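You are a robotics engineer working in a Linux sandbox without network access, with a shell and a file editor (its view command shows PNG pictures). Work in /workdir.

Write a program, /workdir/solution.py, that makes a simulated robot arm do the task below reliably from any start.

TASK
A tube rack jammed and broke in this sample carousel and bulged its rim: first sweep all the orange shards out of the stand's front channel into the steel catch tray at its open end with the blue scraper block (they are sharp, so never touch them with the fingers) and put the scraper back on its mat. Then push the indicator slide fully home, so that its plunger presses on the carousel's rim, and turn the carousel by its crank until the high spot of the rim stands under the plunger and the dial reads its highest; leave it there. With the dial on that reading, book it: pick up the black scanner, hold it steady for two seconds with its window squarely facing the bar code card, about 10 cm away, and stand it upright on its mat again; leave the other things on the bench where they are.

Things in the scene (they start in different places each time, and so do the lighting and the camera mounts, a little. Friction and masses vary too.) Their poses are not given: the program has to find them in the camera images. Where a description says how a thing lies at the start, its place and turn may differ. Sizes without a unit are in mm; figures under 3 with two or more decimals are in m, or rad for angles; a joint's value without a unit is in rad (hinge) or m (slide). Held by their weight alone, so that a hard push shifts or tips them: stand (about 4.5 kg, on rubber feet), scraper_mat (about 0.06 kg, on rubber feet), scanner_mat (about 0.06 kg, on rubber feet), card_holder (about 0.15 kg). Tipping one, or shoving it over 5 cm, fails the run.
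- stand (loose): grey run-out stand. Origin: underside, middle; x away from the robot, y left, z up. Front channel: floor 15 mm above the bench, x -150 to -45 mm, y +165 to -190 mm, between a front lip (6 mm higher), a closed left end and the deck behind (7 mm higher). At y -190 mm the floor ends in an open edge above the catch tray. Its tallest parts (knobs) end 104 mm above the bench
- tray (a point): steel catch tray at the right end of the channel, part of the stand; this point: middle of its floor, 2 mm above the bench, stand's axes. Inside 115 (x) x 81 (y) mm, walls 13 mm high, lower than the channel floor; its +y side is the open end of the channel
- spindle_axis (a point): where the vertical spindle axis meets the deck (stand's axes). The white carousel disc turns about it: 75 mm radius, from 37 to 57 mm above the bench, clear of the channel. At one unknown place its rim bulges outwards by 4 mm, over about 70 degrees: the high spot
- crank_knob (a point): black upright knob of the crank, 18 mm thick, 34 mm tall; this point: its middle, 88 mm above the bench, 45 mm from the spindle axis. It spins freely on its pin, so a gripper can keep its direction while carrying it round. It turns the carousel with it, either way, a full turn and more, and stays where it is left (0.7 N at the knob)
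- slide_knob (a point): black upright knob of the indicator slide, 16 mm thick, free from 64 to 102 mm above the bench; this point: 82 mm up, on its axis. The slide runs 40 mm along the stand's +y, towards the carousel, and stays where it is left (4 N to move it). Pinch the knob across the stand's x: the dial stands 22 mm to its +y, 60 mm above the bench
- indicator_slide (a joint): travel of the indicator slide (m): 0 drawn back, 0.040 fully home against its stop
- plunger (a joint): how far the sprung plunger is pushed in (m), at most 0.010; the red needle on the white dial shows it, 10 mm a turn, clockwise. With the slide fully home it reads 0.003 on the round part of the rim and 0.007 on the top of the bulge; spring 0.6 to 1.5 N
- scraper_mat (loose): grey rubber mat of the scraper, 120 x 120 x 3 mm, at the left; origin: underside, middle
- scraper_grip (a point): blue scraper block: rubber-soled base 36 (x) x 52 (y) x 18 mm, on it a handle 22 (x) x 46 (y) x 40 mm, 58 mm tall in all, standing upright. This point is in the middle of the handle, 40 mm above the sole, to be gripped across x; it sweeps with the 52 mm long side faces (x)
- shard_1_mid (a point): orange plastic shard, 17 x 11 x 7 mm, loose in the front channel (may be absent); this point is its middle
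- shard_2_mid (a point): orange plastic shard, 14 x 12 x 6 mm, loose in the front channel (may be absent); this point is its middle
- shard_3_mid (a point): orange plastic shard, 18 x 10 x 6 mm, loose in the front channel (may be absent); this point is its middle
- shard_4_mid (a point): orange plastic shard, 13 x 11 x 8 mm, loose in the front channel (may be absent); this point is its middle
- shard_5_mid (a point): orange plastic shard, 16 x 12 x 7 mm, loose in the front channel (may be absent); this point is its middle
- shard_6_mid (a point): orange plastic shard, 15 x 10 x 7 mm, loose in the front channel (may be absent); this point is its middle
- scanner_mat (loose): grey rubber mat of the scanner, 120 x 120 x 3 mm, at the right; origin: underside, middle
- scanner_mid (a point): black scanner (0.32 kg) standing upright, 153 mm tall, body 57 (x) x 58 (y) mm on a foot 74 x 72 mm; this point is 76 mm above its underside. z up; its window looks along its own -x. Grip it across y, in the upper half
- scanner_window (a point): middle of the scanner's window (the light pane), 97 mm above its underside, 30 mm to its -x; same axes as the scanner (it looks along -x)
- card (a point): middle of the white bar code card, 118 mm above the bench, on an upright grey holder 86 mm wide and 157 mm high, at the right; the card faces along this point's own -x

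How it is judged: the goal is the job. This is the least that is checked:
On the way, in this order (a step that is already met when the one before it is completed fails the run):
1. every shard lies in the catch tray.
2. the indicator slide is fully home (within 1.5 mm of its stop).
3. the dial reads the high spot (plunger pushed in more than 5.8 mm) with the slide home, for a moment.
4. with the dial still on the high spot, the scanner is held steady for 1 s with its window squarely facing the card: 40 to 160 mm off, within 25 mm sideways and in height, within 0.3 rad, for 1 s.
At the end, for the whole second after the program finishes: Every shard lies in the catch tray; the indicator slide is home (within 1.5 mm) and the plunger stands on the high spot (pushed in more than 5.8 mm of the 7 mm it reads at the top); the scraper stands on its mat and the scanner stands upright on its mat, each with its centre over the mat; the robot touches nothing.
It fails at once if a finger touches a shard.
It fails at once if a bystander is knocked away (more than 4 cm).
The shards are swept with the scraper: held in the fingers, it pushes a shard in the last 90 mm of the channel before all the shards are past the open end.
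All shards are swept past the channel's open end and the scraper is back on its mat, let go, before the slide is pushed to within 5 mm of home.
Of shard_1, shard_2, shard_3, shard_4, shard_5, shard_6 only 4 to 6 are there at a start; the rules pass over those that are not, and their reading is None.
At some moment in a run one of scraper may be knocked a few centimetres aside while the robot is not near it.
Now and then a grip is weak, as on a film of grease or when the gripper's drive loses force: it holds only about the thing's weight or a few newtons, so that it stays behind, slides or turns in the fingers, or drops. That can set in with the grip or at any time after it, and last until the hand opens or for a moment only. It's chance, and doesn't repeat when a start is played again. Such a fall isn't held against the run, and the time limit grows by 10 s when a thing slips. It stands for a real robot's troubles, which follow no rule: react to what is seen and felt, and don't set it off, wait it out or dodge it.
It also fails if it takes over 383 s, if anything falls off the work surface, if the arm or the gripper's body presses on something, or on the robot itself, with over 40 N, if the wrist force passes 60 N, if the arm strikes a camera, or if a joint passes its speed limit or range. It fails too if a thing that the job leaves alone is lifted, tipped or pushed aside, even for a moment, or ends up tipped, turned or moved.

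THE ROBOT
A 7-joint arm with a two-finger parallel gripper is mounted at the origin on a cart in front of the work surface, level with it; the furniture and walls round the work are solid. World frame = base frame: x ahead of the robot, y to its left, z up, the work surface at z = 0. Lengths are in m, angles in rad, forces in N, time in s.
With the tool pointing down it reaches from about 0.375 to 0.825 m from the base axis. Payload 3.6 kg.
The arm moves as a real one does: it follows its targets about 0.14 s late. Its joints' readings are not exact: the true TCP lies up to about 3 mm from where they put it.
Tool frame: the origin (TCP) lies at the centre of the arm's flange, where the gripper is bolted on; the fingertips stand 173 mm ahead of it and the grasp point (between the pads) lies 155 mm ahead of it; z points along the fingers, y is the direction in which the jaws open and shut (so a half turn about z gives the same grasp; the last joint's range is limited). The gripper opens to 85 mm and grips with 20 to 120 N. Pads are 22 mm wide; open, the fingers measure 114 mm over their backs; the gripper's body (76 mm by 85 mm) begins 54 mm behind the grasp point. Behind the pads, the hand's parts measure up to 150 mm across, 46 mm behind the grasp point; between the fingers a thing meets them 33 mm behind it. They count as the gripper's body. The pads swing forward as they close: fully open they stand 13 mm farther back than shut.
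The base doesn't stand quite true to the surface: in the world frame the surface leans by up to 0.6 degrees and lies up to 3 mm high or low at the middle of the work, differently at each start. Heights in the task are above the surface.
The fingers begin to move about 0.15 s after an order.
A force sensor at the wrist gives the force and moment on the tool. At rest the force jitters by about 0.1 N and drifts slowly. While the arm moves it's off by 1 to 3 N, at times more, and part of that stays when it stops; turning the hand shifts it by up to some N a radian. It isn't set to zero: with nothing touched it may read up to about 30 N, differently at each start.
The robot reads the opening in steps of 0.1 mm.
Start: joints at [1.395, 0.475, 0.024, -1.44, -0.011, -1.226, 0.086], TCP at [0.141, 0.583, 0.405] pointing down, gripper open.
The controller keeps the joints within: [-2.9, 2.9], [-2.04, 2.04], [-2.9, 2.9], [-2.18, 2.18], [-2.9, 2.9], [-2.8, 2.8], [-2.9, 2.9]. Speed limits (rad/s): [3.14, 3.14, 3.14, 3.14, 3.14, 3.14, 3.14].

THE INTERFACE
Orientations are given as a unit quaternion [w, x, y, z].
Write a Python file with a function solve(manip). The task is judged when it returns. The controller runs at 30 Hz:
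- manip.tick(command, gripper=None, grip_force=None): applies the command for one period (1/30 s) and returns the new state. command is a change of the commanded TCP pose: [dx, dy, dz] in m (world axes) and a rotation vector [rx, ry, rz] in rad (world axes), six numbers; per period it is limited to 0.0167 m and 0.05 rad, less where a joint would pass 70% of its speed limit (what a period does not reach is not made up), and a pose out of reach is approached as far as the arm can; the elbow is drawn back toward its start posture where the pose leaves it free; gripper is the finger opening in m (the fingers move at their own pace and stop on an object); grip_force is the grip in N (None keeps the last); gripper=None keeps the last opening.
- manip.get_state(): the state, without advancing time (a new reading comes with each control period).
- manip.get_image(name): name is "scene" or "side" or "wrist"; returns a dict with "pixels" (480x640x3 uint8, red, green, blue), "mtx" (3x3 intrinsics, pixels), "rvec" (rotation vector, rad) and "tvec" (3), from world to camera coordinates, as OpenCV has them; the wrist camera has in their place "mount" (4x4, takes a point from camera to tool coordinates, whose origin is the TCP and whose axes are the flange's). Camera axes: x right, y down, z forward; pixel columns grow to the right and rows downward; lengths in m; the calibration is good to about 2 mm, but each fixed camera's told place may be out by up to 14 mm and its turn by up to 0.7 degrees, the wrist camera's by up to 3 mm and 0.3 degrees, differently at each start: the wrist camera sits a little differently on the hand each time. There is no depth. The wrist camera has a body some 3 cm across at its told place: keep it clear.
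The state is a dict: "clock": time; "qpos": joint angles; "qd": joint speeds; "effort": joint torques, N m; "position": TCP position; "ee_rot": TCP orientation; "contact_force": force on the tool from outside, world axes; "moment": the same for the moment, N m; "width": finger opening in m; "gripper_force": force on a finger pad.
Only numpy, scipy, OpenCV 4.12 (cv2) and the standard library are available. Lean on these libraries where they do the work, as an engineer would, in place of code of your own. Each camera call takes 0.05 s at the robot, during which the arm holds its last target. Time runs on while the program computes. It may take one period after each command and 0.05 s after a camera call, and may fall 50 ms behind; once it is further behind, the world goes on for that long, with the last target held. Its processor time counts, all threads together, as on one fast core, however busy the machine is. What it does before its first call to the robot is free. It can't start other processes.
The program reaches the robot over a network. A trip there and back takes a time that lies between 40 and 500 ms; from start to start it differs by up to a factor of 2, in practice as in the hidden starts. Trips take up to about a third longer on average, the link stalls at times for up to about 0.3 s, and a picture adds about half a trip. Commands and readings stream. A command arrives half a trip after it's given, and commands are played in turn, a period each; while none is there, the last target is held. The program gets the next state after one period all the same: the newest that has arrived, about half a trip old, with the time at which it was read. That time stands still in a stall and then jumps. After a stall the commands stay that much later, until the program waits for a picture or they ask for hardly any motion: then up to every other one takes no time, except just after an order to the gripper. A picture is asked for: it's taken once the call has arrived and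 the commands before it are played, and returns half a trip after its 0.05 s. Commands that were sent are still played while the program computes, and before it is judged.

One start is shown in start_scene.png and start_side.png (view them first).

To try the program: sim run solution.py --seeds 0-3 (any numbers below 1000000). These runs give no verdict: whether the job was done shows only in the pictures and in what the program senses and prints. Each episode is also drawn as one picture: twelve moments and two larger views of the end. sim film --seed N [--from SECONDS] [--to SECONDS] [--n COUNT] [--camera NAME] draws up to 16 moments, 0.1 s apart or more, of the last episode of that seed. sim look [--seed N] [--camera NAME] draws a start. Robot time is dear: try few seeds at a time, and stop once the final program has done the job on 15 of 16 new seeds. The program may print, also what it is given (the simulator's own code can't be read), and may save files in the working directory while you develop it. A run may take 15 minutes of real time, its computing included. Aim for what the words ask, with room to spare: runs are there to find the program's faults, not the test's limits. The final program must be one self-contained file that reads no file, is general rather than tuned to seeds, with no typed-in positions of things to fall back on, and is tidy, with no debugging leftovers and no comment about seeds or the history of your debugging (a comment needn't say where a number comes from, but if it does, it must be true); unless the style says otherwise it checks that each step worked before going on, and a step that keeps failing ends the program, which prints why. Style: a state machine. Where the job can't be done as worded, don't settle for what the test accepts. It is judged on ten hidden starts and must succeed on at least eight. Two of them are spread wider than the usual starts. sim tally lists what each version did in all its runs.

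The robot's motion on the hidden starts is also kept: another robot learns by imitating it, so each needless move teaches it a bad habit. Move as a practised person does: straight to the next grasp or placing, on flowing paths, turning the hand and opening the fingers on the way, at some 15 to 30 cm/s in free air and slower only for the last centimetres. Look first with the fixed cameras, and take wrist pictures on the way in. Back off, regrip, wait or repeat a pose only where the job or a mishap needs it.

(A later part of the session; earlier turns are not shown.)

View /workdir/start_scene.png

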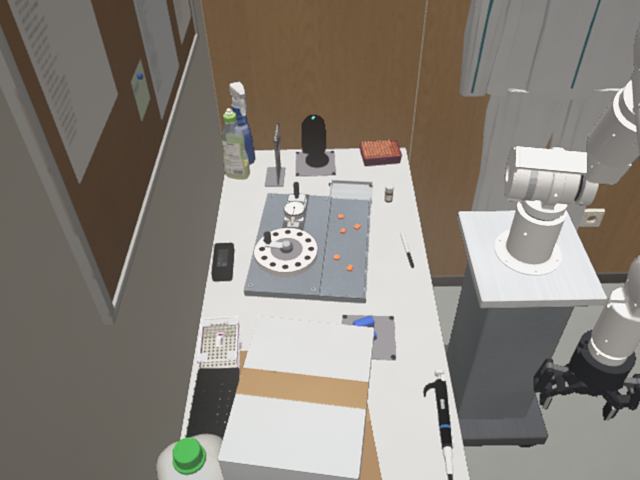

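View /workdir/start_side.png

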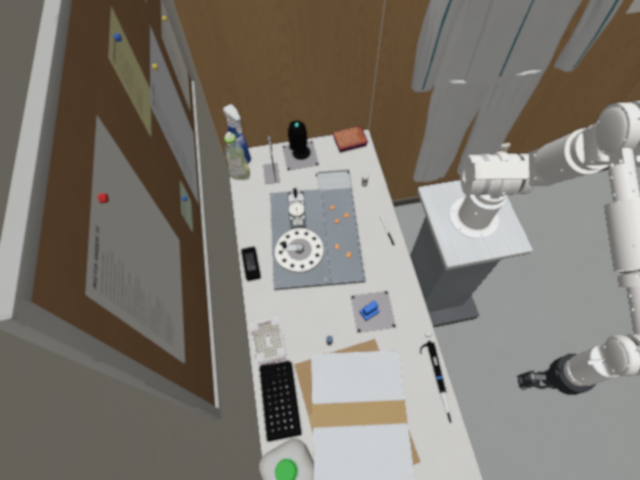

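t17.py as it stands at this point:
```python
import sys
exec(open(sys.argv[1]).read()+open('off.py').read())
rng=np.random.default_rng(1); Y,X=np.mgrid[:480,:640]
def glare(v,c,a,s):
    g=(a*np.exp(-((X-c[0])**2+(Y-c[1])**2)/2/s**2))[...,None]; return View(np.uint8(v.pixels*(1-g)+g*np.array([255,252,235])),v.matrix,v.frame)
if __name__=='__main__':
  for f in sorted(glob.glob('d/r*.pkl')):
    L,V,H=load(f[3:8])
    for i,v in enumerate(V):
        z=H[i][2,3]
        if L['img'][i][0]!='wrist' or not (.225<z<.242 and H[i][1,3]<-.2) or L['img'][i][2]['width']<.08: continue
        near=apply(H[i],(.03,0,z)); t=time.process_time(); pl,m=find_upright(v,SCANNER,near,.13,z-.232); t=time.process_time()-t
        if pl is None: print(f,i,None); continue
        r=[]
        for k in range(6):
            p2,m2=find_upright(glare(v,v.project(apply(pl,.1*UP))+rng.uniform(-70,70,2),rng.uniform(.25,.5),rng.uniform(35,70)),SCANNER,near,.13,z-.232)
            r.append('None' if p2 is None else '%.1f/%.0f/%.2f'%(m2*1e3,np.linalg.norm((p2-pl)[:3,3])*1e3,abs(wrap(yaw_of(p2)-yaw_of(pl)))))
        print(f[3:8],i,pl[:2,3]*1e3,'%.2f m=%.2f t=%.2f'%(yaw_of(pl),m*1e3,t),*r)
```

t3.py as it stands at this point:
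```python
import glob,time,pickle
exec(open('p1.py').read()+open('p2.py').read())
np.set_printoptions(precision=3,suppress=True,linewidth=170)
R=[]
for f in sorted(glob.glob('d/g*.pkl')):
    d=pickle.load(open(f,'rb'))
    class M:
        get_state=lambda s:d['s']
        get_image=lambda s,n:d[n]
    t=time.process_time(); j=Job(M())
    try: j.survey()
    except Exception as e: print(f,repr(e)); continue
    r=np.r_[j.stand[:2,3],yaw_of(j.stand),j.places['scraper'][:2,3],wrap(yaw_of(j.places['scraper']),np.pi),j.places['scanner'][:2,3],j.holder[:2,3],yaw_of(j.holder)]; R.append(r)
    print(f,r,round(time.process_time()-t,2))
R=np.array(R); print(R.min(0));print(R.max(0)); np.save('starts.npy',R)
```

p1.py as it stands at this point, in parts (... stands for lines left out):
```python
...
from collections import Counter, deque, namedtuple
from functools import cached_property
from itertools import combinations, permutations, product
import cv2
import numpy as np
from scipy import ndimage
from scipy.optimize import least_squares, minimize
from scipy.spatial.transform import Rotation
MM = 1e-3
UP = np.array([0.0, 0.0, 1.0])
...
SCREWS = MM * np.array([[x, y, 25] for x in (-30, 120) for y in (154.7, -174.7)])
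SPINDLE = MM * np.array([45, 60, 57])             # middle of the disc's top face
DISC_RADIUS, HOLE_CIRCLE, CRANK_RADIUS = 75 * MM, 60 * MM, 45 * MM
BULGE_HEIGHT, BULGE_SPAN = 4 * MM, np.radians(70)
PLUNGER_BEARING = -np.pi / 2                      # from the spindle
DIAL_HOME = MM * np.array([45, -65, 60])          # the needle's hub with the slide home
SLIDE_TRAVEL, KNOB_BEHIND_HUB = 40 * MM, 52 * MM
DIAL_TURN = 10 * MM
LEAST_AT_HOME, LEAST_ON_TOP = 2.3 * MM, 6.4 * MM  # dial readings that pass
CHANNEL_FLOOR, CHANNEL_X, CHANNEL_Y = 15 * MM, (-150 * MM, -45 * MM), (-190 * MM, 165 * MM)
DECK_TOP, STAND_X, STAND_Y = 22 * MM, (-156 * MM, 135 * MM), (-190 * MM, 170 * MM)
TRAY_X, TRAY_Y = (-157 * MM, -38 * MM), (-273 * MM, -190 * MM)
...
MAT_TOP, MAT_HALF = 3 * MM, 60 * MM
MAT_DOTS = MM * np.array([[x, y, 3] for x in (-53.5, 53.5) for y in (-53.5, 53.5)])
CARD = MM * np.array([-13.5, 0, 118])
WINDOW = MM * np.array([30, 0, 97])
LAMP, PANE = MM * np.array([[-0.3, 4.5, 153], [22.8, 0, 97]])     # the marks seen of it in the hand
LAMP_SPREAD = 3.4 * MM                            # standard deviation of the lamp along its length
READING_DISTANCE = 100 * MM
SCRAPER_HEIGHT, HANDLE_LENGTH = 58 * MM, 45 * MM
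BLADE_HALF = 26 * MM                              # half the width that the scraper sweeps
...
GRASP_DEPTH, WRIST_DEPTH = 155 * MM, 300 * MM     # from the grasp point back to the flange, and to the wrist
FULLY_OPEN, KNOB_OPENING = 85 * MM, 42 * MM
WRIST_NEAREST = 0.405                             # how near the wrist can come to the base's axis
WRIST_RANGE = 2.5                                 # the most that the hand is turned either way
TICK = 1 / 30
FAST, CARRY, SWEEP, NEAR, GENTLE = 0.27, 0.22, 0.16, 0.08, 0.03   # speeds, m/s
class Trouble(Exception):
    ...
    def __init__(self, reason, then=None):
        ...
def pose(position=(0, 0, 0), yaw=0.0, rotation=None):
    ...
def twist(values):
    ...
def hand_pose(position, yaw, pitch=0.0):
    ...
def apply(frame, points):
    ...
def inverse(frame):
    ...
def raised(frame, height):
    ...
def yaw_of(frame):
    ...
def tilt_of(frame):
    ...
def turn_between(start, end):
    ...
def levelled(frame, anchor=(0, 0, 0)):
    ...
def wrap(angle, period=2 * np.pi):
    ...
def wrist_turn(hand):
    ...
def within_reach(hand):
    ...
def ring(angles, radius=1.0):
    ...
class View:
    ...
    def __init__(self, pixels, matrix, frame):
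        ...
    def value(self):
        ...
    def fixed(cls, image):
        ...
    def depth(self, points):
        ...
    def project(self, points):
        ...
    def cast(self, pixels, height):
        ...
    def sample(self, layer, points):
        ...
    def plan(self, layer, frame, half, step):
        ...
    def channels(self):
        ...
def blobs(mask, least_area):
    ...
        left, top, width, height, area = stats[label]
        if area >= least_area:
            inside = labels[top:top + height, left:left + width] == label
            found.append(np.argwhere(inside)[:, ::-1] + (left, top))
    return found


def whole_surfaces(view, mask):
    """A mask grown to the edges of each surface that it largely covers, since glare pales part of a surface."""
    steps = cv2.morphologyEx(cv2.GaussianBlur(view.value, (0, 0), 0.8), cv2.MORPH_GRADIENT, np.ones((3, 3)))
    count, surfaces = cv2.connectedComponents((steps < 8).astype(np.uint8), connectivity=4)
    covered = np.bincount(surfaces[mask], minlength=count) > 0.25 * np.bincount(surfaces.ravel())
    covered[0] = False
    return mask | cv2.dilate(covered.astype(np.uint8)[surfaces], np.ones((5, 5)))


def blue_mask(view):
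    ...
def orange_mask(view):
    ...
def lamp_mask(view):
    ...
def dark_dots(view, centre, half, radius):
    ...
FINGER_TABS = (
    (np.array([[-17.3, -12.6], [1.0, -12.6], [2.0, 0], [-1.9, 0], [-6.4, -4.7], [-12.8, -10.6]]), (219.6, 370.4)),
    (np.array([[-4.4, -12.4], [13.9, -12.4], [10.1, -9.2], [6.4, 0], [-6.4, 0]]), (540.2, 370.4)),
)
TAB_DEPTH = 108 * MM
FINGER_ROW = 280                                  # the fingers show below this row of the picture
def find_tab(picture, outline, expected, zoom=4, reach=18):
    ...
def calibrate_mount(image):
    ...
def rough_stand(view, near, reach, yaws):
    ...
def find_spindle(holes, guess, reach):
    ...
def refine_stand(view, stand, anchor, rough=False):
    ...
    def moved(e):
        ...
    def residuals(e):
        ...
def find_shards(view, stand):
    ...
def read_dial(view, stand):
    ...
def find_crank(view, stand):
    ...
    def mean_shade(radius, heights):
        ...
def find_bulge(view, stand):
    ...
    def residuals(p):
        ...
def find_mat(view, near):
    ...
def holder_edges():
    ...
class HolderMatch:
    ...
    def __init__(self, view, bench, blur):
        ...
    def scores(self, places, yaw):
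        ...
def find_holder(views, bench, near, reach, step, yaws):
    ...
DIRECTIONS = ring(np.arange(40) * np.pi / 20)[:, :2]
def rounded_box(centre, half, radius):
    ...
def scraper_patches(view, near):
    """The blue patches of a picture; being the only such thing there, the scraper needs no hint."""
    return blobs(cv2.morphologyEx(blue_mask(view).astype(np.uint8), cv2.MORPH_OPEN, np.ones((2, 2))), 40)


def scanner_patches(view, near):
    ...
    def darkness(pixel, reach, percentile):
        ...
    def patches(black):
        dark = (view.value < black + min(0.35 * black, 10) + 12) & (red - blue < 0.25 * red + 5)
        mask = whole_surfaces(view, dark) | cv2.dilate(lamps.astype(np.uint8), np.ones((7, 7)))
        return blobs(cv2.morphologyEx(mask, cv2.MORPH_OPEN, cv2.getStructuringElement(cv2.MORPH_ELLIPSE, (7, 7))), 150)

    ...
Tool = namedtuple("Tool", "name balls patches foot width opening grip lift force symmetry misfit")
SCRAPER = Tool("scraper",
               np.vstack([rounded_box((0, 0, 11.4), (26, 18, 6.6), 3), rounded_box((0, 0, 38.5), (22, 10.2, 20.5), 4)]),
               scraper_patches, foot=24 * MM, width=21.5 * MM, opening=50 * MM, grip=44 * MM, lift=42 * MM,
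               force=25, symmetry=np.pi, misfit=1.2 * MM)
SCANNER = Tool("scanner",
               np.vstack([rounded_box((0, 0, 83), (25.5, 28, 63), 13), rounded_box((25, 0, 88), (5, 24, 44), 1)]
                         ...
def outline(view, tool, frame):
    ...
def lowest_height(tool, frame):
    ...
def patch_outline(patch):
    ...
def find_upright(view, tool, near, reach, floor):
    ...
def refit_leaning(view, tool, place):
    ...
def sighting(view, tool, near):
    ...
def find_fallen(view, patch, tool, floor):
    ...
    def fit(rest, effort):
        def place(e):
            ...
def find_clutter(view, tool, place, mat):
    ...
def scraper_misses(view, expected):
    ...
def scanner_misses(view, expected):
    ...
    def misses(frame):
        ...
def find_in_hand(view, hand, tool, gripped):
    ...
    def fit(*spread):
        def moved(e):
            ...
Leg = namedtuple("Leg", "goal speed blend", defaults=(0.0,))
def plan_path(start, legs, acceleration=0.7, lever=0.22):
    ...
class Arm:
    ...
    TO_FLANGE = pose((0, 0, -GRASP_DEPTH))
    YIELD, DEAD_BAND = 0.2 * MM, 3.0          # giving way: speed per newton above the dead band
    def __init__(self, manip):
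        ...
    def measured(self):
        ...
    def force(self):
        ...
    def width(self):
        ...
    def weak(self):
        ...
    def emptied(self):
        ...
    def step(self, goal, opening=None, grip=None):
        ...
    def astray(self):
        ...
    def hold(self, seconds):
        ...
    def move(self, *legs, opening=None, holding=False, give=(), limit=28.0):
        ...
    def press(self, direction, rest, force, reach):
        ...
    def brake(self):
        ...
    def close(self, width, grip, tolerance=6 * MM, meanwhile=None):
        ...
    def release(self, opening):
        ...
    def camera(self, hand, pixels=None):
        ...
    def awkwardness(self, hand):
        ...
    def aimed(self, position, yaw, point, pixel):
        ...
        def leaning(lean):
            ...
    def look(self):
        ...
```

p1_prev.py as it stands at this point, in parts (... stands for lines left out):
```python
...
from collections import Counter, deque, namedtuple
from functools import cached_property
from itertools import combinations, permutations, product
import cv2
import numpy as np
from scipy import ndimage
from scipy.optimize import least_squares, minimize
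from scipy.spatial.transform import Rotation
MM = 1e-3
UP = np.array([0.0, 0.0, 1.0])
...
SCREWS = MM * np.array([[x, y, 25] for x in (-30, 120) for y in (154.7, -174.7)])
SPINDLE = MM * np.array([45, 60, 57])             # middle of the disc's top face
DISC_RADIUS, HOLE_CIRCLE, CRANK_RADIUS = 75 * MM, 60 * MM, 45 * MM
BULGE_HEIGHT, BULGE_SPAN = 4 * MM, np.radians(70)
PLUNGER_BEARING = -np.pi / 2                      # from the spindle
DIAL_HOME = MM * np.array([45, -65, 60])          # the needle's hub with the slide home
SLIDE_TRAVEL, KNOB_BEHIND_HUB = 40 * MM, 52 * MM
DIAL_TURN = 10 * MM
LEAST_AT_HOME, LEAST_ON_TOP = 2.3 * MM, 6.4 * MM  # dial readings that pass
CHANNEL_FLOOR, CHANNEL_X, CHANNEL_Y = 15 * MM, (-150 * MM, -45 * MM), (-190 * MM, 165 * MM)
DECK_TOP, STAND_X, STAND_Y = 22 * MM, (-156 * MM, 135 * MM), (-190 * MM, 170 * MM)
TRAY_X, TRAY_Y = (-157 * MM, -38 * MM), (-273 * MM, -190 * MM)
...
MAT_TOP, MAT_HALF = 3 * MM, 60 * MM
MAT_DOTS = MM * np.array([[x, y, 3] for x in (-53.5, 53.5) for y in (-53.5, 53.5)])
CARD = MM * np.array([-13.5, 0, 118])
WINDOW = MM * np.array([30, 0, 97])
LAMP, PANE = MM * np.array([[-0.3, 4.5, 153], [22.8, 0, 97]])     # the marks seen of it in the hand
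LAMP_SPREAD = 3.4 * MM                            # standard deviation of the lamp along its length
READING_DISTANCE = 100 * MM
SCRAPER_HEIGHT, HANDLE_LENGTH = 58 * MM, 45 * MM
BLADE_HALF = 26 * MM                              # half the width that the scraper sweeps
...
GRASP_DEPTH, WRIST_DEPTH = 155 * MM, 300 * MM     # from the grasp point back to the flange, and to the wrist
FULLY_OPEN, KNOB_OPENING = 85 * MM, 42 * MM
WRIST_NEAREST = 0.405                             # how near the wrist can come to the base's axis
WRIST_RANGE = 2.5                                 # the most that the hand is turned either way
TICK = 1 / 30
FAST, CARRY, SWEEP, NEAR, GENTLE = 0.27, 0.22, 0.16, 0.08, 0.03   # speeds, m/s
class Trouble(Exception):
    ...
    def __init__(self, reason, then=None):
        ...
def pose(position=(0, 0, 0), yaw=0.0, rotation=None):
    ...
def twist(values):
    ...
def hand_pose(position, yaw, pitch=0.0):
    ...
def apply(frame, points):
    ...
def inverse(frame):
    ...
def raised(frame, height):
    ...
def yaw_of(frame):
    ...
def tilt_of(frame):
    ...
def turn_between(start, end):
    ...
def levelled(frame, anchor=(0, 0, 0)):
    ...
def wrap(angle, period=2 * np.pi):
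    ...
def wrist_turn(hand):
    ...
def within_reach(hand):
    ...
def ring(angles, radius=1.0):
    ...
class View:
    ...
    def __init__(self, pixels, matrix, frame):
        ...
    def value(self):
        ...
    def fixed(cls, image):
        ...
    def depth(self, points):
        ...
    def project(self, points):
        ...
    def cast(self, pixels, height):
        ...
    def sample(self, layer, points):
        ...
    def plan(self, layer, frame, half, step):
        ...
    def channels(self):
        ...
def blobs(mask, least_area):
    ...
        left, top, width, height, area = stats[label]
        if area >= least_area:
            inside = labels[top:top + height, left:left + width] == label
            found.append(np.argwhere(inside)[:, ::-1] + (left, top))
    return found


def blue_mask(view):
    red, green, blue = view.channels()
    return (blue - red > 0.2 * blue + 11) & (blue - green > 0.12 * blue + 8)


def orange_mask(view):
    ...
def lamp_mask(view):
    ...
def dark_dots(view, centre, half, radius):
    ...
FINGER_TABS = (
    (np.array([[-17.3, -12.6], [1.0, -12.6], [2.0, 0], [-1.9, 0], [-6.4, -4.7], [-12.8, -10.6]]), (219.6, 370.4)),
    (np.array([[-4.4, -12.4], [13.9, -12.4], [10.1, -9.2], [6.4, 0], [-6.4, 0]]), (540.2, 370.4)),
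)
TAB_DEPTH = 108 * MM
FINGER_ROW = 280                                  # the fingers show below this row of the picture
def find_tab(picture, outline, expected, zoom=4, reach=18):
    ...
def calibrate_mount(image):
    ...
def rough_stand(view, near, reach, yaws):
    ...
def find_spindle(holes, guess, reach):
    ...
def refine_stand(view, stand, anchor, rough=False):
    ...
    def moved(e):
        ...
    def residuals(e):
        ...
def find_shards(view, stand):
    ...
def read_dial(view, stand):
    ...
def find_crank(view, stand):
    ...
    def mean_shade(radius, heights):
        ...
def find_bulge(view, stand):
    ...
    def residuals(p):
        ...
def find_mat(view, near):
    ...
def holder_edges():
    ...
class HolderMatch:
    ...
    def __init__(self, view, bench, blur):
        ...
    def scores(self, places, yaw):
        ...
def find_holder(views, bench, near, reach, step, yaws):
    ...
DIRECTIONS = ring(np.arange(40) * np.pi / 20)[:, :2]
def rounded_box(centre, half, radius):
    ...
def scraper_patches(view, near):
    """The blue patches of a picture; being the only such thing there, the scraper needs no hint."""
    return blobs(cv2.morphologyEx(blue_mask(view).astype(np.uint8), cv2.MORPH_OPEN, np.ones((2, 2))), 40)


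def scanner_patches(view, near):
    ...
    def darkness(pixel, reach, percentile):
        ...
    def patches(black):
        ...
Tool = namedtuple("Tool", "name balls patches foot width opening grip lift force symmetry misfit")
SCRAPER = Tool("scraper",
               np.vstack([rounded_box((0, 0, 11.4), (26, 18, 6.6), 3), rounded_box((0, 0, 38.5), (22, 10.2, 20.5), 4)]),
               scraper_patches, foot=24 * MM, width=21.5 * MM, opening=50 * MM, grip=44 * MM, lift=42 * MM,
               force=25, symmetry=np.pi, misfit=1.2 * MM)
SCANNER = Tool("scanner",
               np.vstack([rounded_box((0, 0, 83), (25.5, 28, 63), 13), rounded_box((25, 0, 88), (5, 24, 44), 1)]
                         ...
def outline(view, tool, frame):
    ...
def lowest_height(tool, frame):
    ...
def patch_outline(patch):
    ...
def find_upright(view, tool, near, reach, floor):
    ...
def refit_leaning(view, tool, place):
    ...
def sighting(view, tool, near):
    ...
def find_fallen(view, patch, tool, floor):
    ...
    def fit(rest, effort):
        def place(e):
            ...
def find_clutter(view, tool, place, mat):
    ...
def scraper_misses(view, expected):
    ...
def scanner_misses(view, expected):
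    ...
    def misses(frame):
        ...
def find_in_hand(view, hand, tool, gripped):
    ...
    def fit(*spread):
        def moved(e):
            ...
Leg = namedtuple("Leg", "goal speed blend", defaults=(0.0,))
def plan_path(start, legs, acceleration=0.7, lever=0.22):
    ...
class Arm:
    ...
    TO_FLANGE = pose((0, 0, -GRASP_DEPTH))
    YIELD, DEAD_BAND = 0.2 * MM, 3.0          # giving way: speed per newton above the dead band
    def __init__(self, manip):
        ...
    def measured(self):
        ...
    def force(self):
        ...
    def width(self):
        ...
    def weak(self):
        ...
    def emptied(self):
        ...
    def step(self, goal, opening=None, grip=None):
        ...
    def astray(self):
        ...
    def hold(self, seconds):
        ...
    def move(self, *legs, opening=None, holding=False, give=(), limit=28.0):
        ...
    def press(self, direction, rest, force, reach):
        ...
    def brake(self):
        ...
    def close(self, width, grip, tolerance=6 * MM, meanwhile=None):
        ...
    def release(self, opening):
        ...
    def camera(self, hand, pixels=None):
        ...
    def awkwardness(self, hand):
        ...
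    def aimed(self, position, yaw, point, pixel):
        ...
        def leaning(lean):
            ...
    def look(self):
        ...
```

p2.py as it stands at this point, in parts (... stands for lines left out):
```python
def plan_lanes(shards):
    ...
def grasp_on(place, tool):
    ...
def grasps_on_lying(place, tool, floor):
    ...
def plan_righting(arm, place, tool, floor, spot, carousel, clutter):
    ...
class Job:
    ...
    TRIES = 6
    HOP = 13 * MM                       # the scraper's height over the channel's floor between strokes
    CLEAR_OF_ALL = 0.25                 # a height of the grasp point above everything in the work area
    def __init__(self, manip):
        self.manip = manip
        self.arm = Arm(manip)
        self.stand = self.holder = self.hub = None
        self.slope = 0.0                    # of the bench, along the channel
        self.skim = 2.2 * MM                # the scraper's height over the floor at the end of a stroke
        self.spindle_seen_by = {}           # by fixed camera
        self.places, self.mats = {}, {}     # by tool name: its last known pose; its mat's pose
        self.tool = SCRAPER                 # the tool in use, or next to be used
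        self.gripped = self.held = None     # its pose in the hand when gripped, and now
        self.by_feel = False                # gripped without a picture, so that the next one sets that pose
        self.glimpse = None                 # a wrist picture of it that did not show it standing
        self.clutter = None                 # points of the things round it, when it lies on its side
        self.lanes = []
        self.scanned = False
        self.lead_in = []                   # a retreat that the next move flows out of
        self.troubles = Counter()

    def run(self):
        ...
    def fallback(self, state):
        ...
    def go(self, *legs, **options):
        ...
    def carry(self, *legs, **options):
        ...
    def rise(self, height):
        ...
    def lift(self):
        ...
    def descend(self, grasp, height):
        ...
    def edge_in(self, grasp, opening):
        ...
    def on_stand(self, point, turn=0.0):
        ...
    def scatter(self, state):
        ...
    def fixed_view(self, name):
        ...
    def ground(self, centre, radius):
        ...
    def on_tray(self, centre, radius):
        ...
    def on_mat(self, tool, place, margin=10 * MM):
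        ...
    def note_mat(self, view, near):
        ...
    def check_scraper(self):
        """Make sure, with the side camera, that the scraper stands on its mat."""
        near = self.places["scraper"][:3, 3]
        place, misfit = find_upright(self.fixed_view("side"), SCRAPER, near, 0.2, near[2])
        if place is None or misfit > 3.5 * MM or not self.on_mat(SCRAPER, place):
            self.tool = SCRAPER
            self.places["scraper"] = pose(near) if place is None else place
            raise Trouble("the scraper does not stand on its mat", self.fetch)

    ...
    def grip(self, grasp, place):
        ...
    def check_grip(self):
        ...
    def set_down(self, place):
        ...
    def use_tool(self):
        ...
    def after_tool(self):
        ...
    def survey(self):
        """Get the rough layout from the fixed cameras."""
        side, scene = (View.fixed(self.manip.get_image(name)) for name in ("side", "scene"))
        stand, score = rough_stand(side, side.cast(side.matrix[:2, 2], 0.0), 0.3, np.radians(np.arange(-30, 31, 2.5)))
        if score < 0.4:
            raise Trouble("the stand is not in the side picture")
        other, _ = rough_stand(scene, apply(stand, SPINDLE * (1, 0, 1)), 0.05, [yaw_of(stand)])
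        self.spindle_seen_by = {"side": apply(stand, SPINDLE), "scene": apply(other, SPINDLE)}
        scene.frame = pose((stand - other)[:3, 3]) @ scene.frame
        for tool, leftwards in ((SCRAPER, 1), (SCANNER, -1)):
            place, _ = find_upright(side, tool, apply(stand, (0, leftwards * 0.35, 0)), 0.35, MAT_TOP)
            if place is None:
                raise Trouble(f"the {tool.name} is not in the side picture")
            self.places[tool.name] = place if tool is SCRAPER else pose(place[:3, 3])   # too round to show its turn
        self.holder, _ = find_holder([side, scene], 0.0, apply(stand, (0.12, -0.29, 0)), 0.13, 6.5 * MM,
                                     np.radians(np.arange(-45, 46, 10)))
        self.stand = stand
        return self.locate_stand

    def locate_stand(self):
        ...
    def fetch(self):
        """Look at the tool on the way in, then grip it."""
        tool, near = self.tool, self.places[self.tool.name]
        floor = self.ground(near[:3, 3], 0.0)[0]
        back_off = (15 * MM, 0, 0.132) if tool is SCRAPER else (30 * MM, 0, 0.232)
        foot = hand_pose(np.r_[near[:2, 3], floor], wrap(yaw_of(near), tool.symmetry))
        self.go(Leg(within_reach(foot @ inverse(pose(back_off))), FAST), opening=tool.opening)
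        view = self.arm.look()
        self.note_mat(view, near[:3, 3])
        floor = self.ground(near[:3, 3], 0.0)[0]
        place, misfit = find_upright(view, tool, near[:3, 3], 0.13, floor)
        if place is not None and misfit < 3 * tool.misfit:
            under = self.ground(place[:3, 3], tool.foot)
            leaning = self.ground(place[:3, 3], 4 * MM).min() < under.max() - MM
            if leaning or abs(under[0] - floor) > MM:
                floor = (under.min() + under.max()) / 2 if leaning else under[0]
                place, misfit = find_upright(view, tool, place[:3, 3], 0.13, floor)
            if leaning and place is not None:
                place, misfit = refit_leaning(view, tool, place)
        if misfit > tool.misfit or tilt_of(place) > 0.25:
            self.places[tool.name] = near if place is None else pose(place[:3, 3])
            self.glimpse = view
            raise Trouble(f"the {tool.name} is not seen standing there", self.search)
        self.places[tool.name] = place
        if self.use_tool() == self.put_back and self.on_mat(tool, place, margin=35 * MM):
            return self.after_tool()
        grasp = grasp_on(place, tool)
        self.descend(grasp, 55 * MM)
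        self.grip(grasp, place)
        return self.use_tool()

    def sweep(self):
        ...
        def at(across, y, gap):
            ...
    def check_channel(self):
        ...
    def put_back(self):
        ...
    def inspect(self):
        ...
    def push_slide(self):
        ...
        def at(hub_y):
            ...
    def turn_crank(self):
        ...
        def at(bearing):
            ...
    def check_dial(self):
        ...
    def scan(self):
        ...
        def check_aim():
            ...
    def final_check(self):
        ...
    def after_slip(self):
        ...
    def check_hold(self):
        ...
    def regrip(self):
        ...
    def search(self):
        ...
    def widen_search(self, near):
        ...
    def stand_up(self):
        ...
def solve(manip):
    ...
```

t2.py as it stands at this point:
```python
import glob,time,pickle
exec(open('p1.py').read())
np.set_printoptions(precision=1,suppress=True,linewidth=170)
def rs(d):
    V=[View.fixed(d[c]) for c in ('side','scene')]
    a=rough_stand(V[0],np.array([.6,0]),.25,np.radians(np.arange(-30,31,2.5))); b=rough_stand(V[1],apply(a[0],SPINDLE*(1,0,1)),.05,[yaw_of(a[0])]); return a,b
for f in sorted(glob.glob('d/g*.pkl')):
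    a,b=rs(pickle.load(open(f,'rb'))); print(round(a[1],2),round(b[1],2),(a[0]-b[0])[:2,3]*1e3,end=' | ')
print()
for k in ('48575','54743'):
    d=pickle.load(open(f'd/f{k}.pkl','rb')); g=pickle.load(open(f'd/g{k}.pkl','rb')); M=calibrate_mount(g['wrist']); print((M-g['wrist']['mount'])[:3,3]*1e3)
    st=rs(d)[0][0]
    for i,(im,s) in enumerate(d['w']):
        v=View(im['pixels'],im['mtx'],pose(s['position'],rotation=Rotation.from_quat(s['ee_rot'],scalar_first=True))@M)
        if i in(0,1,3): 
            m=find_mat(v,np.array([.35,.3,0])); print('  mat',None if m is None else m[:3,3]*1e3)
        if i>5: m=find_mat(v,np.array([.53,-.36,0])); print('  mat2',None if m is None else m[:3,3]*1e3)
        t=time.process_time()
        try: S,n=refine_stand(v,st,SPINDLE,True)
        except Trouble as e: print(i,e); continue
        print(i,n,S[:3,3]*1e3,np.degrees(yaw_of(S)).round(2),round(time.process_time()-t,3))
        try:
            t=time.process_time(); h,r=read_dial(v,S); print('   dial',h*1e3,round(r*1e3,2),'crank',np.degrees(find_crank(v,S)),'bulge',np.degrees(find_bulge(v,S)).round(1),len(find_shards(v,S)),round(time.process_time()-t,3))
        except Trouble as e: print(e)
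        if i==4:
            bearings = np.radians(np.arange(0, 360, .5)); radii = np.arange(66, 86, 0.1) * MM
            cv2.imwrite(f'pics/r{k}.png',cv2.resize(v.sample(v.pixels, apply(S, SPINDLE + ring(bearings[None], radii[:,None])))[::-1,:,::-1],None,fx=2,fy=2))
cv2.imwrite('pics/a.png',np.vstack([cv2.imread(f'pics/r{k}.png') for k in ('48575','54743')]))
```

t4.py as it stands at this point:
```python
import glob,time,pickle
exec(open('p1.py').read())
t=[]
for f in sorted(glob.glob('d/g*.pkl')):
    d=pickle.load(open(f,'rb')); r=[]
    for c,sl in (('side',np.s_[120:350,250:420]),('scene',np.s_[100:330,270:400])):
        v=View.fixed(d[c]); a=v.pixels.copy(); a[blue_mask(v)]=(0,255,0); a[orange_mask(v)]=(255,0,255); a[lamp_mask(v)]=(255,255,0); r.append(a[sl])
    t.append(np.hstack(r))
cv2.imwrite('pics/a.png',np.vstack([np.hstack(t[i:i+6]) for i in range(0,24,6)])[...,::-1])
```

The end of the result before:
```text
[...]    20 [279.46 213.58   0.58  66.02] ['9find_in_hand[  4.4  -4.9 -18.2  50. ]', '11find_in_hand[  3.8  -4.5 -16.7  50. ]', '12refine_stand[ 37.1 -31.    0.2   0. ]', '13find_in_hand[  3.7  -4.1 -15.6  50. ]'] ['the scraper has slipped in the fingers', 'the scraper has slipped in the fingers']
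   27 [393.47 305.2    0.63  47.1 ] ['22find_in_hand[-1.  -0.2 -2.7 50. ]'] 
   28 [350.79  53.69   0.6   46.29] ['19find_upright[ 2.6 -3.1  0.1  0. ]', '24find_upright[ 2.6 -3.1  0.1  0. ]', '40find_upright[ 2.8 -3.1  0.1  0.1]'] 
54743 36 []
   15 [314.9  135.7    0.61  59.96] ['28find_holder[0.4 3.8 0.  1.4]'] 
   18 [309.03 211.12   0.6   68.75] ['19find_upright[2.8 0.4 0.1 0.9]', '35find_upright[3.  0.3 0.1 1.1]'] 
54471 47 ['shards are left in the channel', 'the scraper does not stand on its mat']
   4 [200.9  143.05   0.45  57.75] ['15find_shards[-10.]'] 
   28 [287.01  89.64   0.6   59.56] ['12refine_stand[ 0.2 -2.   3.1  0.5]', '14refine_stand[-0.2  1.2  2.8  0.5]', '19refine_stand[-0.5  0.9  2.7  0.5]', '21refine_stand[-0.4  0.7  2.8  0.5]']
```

```bash
cd /workdir && cp p1.py p1_prev.py && python3 - <<'E'
def rep(s,a,b):
    assert s.count(a)==1,(a,s.count(a)); return s.replace(a,b)
s=open('p1.py').read()
a=s.index('def whole_surfaces'); b=s.index('def blue_mask')
s=s[:a]+'''def coverage(view, mask):
    """For each pixel, the share of its smooth surface that lies in a mask; NaN on the edges between surfaces.

    A smudge on the lens pales or tints part of a surface, but leaves its edges where they are."""
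    steps = cv2.morphologyEx(cv2.GaussianBlur(view.pixels, (0, 0), 0.8), cv2.MORPH_GRADIENT, np.ones((3, 3)))
    smooth = np.maximum.reduce(cv2.split(steps)) < 8
    count, surfaces = cv2.connectedComponents(smooth.astype(np.uint8), connectivity=4)
    shares = np.bincount(surfaces[mask], minlength=count) / np.bincount(surfaces.ravel())
    shares[0] = np.nan
    return shares[surfaces]


def grown(mask, size):
    return cv2.dilate(mask.astype(np.uint8), np.ones((size, size)))


'''+s[b:]
s=rep(s,"mask = whole_surfaces(view, dark) | cv2.dilate(lamps.astype(np.uint8), np.ones((7, 7)))","mask = dark | grown(coverage(view, dark) > 0.25, 5) | grown(lamps, 7)")
s=rep(s,'''    return blobs(cv2.morphologyEx(blue_mask(view).astype(np.uint8), cv2.MORPH_OPEN, np.ones((2, 2))), 40)
''','''    blue = blue_mask(view)
    share = coverage(view, blue)
    mask = (blue & ~(share < 0.25)) | grown(share > 0.25, 3)
    return blobs(cv2.morphologyEx(mask, cv2.MORPH_OPEN, np.ones((2, 2))), 40)
''')
open('p1.py','w').write(s)
E
python3 rp.py 30 51699 54522 54743 54471; python3 t17.py p1.py | cut -c1-110 | head -30
```

```text
51699 22 []
   15 [409.73 312.31   0.4   66.72] ['17find_in_hand[-2.4  0.2 -2.  50. ]'] 
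   16 [299.26 212.93   0.4   55.95] ['17find_in_hand[-1.2  0.9  3.8 50. ]'] 
   24 [222.34 154.87   0.52  31.17] [] ['the scraper does not stand on its mat']
54522 41 ['the scraper does not stand on its mat']
   18 [424.86 352.81   0.45  58.99] ['9find_in_hand[-0.1 -0.3 -6.6 50. ]', '12refine_stand[ 37.1 -31.1   0.1  -0. ]', '14refine_stand[-61.8 252.3   0.1  -0.1]'] ['the scraper has slipped in the fingers']
   20 [279.46 213.58   0.58  66.02] ['9find_in_hand[ 1.8 -1.9 -7.2 50. ]', '11find_in_hand[ 1.9 -1.9 -6.7 50. ]', '12refine_stand[ 37.1 -31.    0.2   0. ]', '13find_in_hand[ 1.8 -1.8 -6.7  0. ]'] ['the scraper has slipped in the fingers']
   27 [393.47 305.2    0.63  47.1 ] ['22find_in_hand[-1.  -0.3 -4.2 50. ]'] 
   28 [350.79  53.69   0.6   46.29] ['19find_upright[ 2.6 -3.1  0.1  0. ]', '24find_upright[ 2.6 -3.1  0.1  0. ]', '40find_upright[ 2.8 -3.1  0.1  0.1]'] 
54743 36 []
   15 [314.9  135.7    0.61  59.96] ['28find_holder[0.4 3.8 0.  1.4]'] 
   18 [309.03 211.12   0.6   68.75] ['19find_upright[2.8 0.4 0.1 0.9]', '35find_upright[3.  0.3 0.1 1.1]'] 
54471 47 ['shards are left in the channel', 'the scraper does not stand on its mat']
   4 [200.9  143.05   0.45  57.75] ['15find_shards[-10.]'] 
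   28 [287.01  89.64   0.6   59.56] ['12refine_stand[ 0.2 -2.   3.1  0.5]', '14refine_stand[-0.2  1.2  2.8  0.5]', '19refine_stand[-0.5  0.9  2.7  0.5]', '21refine_stand[-0.4  0.7  2.8  0.5]'] 
48575 24 [ 552.06 -378.61] 0.12 m=0.45 t=0.09 0.4/0/0.00 0.7/0/0.01 0.8/0/0.01 0.7/0/0.01 0.8/0/0.01 0.7/0/0.0
48575 26 [ 545.92 -302.13] 1.60 m=10.40 t=0.06 10.4/1/0.00 10.4/0/0.00 10.4/0/0.00 10.4/0/0.00 10.4/0/0.00 10.
50710 19 [ 592.46 -349.88] 0.11 m=0.55 t=0.06 0.5/0/0.00 0.5/0/0.00 0.5/0/0.00 0.5/0/0.00 0.5/0/0.00 0.5/0/0.0
d/r50710.pkl 21 None
50710 24 [ 598.28 -339.61] 1.49 m=0.53 t=0.06 0.5/0/0.00 0.4/0/0.00 0.8/1/0.02 0.5/0/0.00 0.8/1/0.02 0.8/0/0.0
50710 28 [ 593.97 -336.17] -0.29 m=1.05 t=0.10 1.0/0/0.00 0.8/0/0.00 1.0/0/0.00 1.1/0/0.00 0.9/0/0.00 0.9/0/0.
51286 21 [ 528.08 -346.86] 0.22 m=0.68 t=0.11 0.6/0/0.01 0.7/0/0.00 0.6/0/0.00 0.7/0/0.00 0.6/0/0.00 0.7/0/0.0
51286 25 [ 509.21 -356.05] -0.13 m=1.32 t=0.07 1.2/0/0.00 1.2/0/0.00 1.2/0/0.00 1.2/0/0.00 1.2/0/0.00 1.2/0/0.
51638 22 [ 552.72 -355.88] -0.39 m=1.44 t=0.07 1.5/1/0.01 1.5/1/0.01 1.5/1/0.00 1.4/0/0.00 1.5/1/0.00 1.4/0/0.
51638 26 [ 558.25 -355.11] -0.33 m=0.97 t=0.10 0.9/0/0.00 0.9/0/0.00 0.8/0/0.00 0.9/0/0.00 0.9/0/0.00 0.8/0/0.
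51699 15 [ 542.38 -372.96] -0.29 m=0.30 t=0.09 0.3/0/0.00 0.3/0/0.00 0.3/0/0.00 0.3/0/0.00 0.3/0/0.00 0.3/0/0.
51699 19 [ 544.45 -375.64] -0.12 m=1.05 t=0.07 1.0/0/0.00 1.0/0/0.00 0.9/0/0.01 0.9/0/0.00 1.1/0/0.00 1.0/0/0.
51822 15 [ 538.86 -367.32] -0.22 m=0.97 t=0.08 1.0/0/0.00 1.0/0/0.00 1.0/0/0.00 0.4/1/0.01 1.0/0/0.01 1.0/0/0.
52116 17 [ 535.22 -364.53] 0.07 m=0.42 t=0.09 0.4/0/0.00 0.4/0/0.00 0.4/0/0.00 0.4/0/0.00 0.5/0/0.00 0.4/0/0.0
52116 19 [ 470.31 -368.77] 0.49 m=28.01 t=0.10 27.9/0/0.01 31.9/153/2.89 18.0/167/2.56 27.7/1/0.01 26.7/3/0.01
53528 15 [ 558.26 -394.28] -0.66 m=0.71 t=0.06 0.7/0/0.00 0.7/0/0.00 0.7/0/0.00 0.7/0/0.00 0.7/0/0.00 0.7/0/0.
53528 19 [ 548.39 -382.63] -0.42 m=0.89 t=0.07 1.2/1/0.01 1.2/1/0.01 1.2/1/0.01 1.2/1/0.01 1.3/1/0.01 1.2/1/0.
54471 21 [ 590.48 -338.91] -0.41 m=0.31 t=0.09 0.3/0/0.01 0.3/0/0.00 0.3/0/0.01 0.3/0/0.00 0.3/0/0.00 0.3/0/0.
54471 25 [ 564.47 -347.26] -0.08 m=1.51 t=0.06 1.5/2/0.06 1.5/0/0.00 1.5/0/0.00 1.5/2/0.06 1.5/2/0.06 1.5/2/0.
54522 18 [ 492.1  -381.58] 0.38 m=0.74 t=0.06 1.0/0/0.00 0.7/0/0.00 1.1/0/0.01 1.1/0/0.00 1.1/0/0.01 1.1/0/0.0
54522 22 [ 484.29 -374.02] -0.03 m=1.19 t=0.08 1.1/0/0.01 1.2/1/0.04 1.3/1/0.04 1.0/0/0.00 1.0/0/0.00 1.1/0/0.
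54743 14 [ 535.26 -355.98] 0.25 m=0.39 t=0.06 0.5/0/0.00 0.4/0/0.00 0.5/0/0.00 0.5/0/0.00 0.4/0/0.00 0.4/0/0.0
54743 18 [ 525.65 -366.84] -0.13 m=1.36 t=0.06 1.3/0/0.00 1.3/0/0.00 1.3/0/0.00 1.3/0/0.00 1.3/0/0.00 1.3/0/0.
```

```bash
cd /workdir && cp p1_prev.py p1.py && python3 - <<'E'
def rep(s,a,b):
    assert s.count(a)==1,(a,s.count(a)); return s.replace(a,b)
s=open('p1.py').read()
s=rep(s,"since glare pales part of a surface.","which a smudge may pale in part.")
open('p1.py','w').write(s)
s=open('p2.py').read()
s=rep(s,'''        if place is None or misfit > 3.5 * MM or not self.on_mat(SCRAPER, place):
''','''        unclear = misfit > 3.5 * MM and not self.scraper_seen_home
        if unclear or (place is not None and not self.on_mat(SCRAPER, place)):
''')
s=rep(s,'''margin=35 * MM):
''','''margin=35 * MM):
            self.scraper_seen_home |= tool is SCRAPER
''')
s=rep(s,'''        self.scanned = False
''','''        self.scraper_seen_home = False      # by the wrist camera, after the side camera had its doubts
        self.scanned = False
''')
s=rep(s,'''            place, _ = find_upright(side, tool, apply(stand, (0, leftwards * 0.35, 0)), 0.35, MAT_TOP)
            if place is None:
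                raise Trouble(f"the {tool.name} is not in the side picture")
''','''            fits = (find_upright(view, tool, apply(stand, (0, leftwards * 0.35, 0)), 0.35, MAT_TOP)
                    for view in (side, scene))
            place = next((place for place, misfit in fits if misfit < 10 * MM), None)
            if place is None:
                raise Trouble(f"the {tool.name} is in neither fixed camera's picture")
''')
open('p2.py','w').write(s)
E
cat > t18.py <<'E'
import glob,time,pickle
exec(open('p1.py').read()+open('p2.py').read())
np.set_printoptions(precision=1,suppress=True,linewidth=170)
for f in sorted(glob.glob('d/g*.pkl')):
    d=pickle.load(open(f,'rb')); o=[]
    for tool,y in ((SCRAPER,.37),(SCANNER,-.33)):
        a,b=[find_upright(View.fixed(d[n]),tool,np.array([.555,y,0]),.35,.003) for n in ('side','scene')]
        o+=[round(a[1]*1e3,1),round(b[1]*1e3,1),None if a[0] is None or b[0] is None else (a[0]-b[0])[:2,3]*1e3]
    print(f,*o)
E
python3 t18.py; python3 t3.py | tail -2; python3 rp.py 8 51699 54522
```

```text
d/g48575.pkl 0.6 0.6 [7.2 9.1] 2.1 1.2 [ 9.4 12.2]
d/g49740.pkl 2.4 0.7 [3.5 0.2] 1.8 1.4 [6.4 5.8]
d/g49793.pkl 0.6 3.4 [1.5 2.7] 2.3 16.5 [ 6.6 82.9]
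d/g49843.pkl 1.3 0.7 [ -1. -13.] 1.9 1.3 [13.  -6.3]
d/g50038.pkl 1.1 0.8 [  9.  -33.4] 2.1 1.9 [ 15.2 -54. ]
d/g50079.pkl 0.6 0.3 [-8.2 -3.8] 2.2 1.3 [-3.5 -1.4]
d/g50624.pkl 0.6 0.5 [19.7  1.9] 1.7 1.5 [22.1 10.7]
d/g50702.pkl 1.2 3.1 [22.5  0.4] 1.4 1.1 [19.5  7. ]
d/g50710.pkl 1.0 1.6 [21.8 -9.4] 2.7 2.4 [ 24.8 -21.5]
d/g50847.pkl 0.7 0.4 [ 3.7 -1. ] 2.8 2.0 [ 5.3 -9.7]
d/g51245.pkl 1.2 1.6 [-3.3  3.3] 2.2 1.1 [ 5.5 -0.1]
d/g51286.pkl 0.8 12.3 [16.6 32. ] 1.4 1.0 [20.8 -7.9]
d/g51335.pkl 1.3 13.3 [17.  27.9] 1.7 0.9 [ 9. -6.]
d/g51638.pkl 1.3 0.7 [-2.7 -3.3] 2.4 1.4 [-9.5 -3.5]
d/g51909.pkl 1.7 0.8 [-9.   6.7] 2.2 1.5 [-10.6  16.3]
d/g52116.pkl 1.3 0.7 [7.3 6.6] 2.2 1.1 [ 4.6 17.7]
d/g52372.pkl 2.4 1.0 [-2.4  8.3] 1.4 1.0 [ 2.9 10.5]
d/g53397.pkl 0.6 0.5 [16.1 -0.3] 2.5 1.5 [23.8 11.8]
d/g54144.pkl 1.4 8.9 [  3.9 -28.6] 2.0 1.4 [  7.2 -32.1]
d/g54179.pkl 9.1 10.9 [-17.3 -16.2] 1.8 1.2 [-18.    7.9]
d/g54228.pkl 1.0 0.4 [-21.  -12.2] 2.4 1.0 [-26.6 -15.7]
d/g54471.pkl 0.5 2.1 [-9.  11.4] 2.2 1.5 [-20.9   9.3]
d/g54522.pkl 1.1 0.5 [-5.5 14.3] 2.5 1.4 [-8.6 28.2]
d/g54743.pkl 1.0 0.9 [-14.2 -14.5] 2.2 1.7 [-18.3 -26.4]
[ 0.528 -0.021 -0.131  0.329  0.249 -0.686  0.494 -0.408  0.643 -0.346 -0.39 ]
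[ 0.574  0.065  0.087  0.436  0.359  0.506  0.61  -0.324  0.736 -0.191 -0.029]
51699 22 []
54522 41 ['the scraper does not stand on its mat']
```

```bash
cd /workdir && python3 - <<'E'
import glob,time,pickle
exec(open('p1.py').read()); t=[]
for k,n in (('54179','side'),('54179','scene'),('51286','scene'),('49740','side'),('52372','side'),('51909','side')):
    v=View.fixed(pickle.load(open(f'd/g{k}.pkl','rb'))[n]); pl,m=find_upright(v,SCRAPER,np.array([.555,.37,0]),.35,.003); u,w=np.int32(v.project(pl[:3,3]))
    im=cv2.resize(v.pixels[w-50:w+50,u-50:u+50],None,fx=4,fy=4,interpolation=cv2.INTER_NEAREST); mk=cv2.resize(blue_mask(v)[w-50:w+50,u-50:u+50].astype(np.uint8),None,fx=4,fy=4,interpolation=cv2.INTER_NEAREST)
    cv2.drawContours(im,cv2.findContours(mk,cv2.RETR_LIST,cv2.CHAIN_APPROX_NONE)[0],-1,(255,0,0)); t.append(im)
    print(k,v.pixels[w,u-22:u+22:4].tolist())
cv2.imwrite('pics/a.png',np.vstack([np.hstack(t[:3]),np.hstack(t[3:])])[...,::-1])
E
```

View /workdir/pics/a.png

```text
54179 [[197, 199, 185], [195, 198, 184], [175, 170, 159], [139, 141, 150], [73, 82, 99], [75, 88, 112], [85, 109, 150], [92, 121, 167], [166, 162, 154], [171, 166, 154], [171, 166, 155]]
54179 [[231, 227, 213], [231, 227, 213], [235, 233, 220], [88, 84, 78], [76, 81, 95], [86, 113, 167], [96, 130, 197], [89, 121, 184], [151, 143, 129], [186, 175, 162], [186, 175, 162]]
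51286 [[233, 234, 233], [233, 234, 233], [234, 235, 235], [243, 242, 238], [207, 203, 204], [188, 197, 219], [161, 172, 214], [90, 130, 222], [115, 123, 149], [168, 167, 160], [170, 169, 162]]
49740 [[187, 184, 179], [183, 179, 174], [182, 178, 173], [174, 171, 166], [81, 106, 156], [71, 86, 122], [75, 96, 142], [83, 117, 176], [115, 134, 178], [180, 176, 171], [203, 204, 202]]
52372 [[198, 190, 174], [169, 161, 151], [163, 156, 148], [154, 148, 142], [88, 106, 142], [81, 95, 126], [79, 92, 121], [78, 90, 119], [146, 143, 143], [161, 153, 146], [160, 152, 145]]
51909 [[213, 212, 209], [179, 176, 170], [176, 173, 167], [140, 147, 164], [67, 117, 184], [51, 93, 152], [36, 69, 120], [38, 66, 112], [167, 165, 161], [173, 170, 164], [173, 170, 163]]
```

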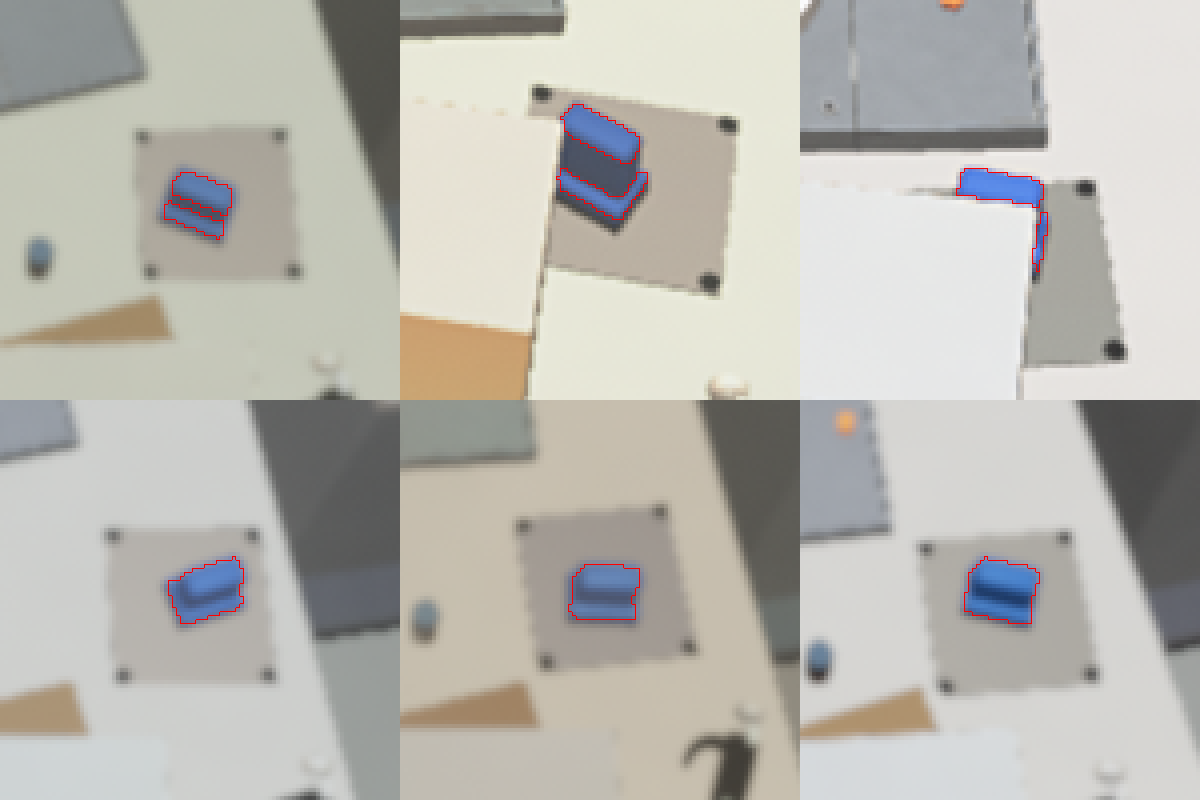

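```bash
cd /workdir && python3 - <<'E'
def rep(s,a,b):
    assert s.count(a)==1,(a,s.count(a)); return s.replace(a,b)
s=open('p1.py').read()
s=rep(s,'''    """The blue patches of a picture; being the only such thing there, the scraper needs no hint."""
    return blobs(cv2.morphologyEx(blue_mask(view).astype(np.uint8), cv2.MORPH_OPEN, np.ones((2, 2))), 40)
''','''    """The blue patches of a picture, joined across gaps as wide as a shaded face of the scraper looks at a point."""
    gap = 2 * int(7 * MM * view.matrix[0, 0] / max(view.depth(near), 0.15)) + 3
    mask = cv2.morphologyEx(blue_mask(view).astype(np.uint8), cv2.MORPH_OPEN, np.ones((2, 2)))
    return blobs(cv2.morphologyEx(mask, cv2.MORPH_CLOSE, np.ones((gap, gap))), 40)
''')
open('p1.py','w').write(s)
s=open('p2.py').read()
s=rep(s,"misfit < 10 * MM), None)","misfit < 15 * MM), None)")
open('p2.py','w').write(s)
E
python3 t18.py | cut -d' ' -f1-3 | tr '\n' ' '; python3 rp.py 30 51699 54522 54743; python3 t13.py | head -6
```

```text
d/g48575.pkl 0.6 0.6 d/g49740.pkl 2.4 0.7 d/g49793.pkl 0.6 3.4 d/g49843.pkl 1.3 0.7 d/g50038.pkl 1.1 0.8 d/g50079.pkl 0.6 0.3 d/g50624.pkl 0.6 0.5 d/g50702.pkl 1.2 3.1 d/g50710.pkl 1.0 1.6 d/g50847.pkl 0.7 0.4 d/g51245.pkl 1.2 1.6 d/g51286.pkl 0.8 5.6 d/g51335.pkl 1.3 5.8 d/g51638.pkl 1.3 0.7 d/g51909.pkl 1.7 0.8 d/g52116.pkl 1.3 0.7 d/g52372.pkl 2.4 1.0 d/g53397.pkl 0.6 0.5 d/g54144.pkl 1.4 2.1 d/g54179.pkl 3.4 3.0 d/g54228.pkl 1.0 0.4 d/g54471.pkl 0.5 2.1 d/g54522.pkl 1.1 0.5 d/g54743.pkl 1.0 0.9 51699 22 []
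   16 [299.26 212.93   0.4   55.95] ['17find_in_hand[-1.   0.9  3.7 50. ]'] 
   17 [311.61 303.43   0.62  39.28] ['17find_in_hand[-0.8  0.8  3.5 50. ]'] 
   24 [222.34 154.87   0.52  31.17] [] ['the scraper does not stand on its mat']
54522 41 ['the scraper does not stand on its mat']
   11 [327.03 200.51   0.55  63.76] ['9find_in_hand[ 1.1 -1.2 -4.3 50. ]', '11find_in_hand[ 4.2 -1.6 -5.4 50. ]', '12refine_stand[ 37.1 -31.2   0.3   0. ]', '13find_in_hand[ 3.6 -1.6 -5.1  0. ]'] ['the scraper has slipped in the fingers']
   18 [424.86 352.81   0.45  58.99] ['9find_in_hand[-0.1 -0.4 -7.3 50. ]', '12refine_stand[ 37.1 -31.1   0.1  -0. ]', '14refine_stand[-61.8 252.3   0.1  -0.1]'] ['the scraper has slipped in the fingers']
   20 [279.46 213.58   0.58  66.02] ['9find_in_hand[  4.7  -4.7 -17.3  50. ]', '11find_in_hand[  4.6  -4.2 -15.   50. ]', '12refine_stand[ 37.1 -31.    0.2   0. ]', '13find_in_hand[  3.8  -4.  -15.   50. ]'] ['the scraper has slipped in the fingers', 'the scraper has slipped in the fingers']
   27 [393.47 305.2    0.63  47.1 ] ['22find_in_hand[-1.  -0.2 -2.7 50. ]'] 
   28 [350.79  53.69   0.6   46.29] ['19find_upright[ 2.6 -3.1  0.1  0. ]', '24find_upright[ 2.6 -3.1  0.1  0. ]', '40find_upright[ 2.8 -3.1  0.1  0.1]'] 
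54743 36 []
   15 [314.9  135.7    0.61  59.96] ['28find_holder[0.4 3.8 0.  1.4]'] 
   18 [309.03 211.12   0.6   68.75] ['19find_upright[2.8 0.4 0.1 0.9]', '35find_upright[3.  0.3 0.1 1.1]'] 
48575 4 [0.343 0.347 0.046] z [-0.039 -0.034  0.999] y [-0.267  0.963  0.023] misfit 0.23 0.24s
48575 6 [0.296 0.398 0.019] z [ 0.276 -0.259  0.926] y [-0.859 -0.498  0.117] misfit 2.15 0.31s
48575 7 [0.302 0.392 0.025] z [-0.58   0.814  0.023] y [-0.815 -0.58  -0.001] misfit 0.91 0.30s
48575 8 [0.304 0.387 0.025] z [-0.567  0.819 -0.088] y [-0.822 -0.569 -0.006] misfit 0.29 0.25s
48575 9 [0.349 0.347 0.05 ] z [-0.011 -0.008  1.   ] y [-0.93  -0.367 -0.013] misfit 0.24 0.31s
48575 17 [0.366 0.292 0.046] z [-0.044 -0.001  0.999] y [0.281 0.96  0.013] misfit 0.22 0.24s
```

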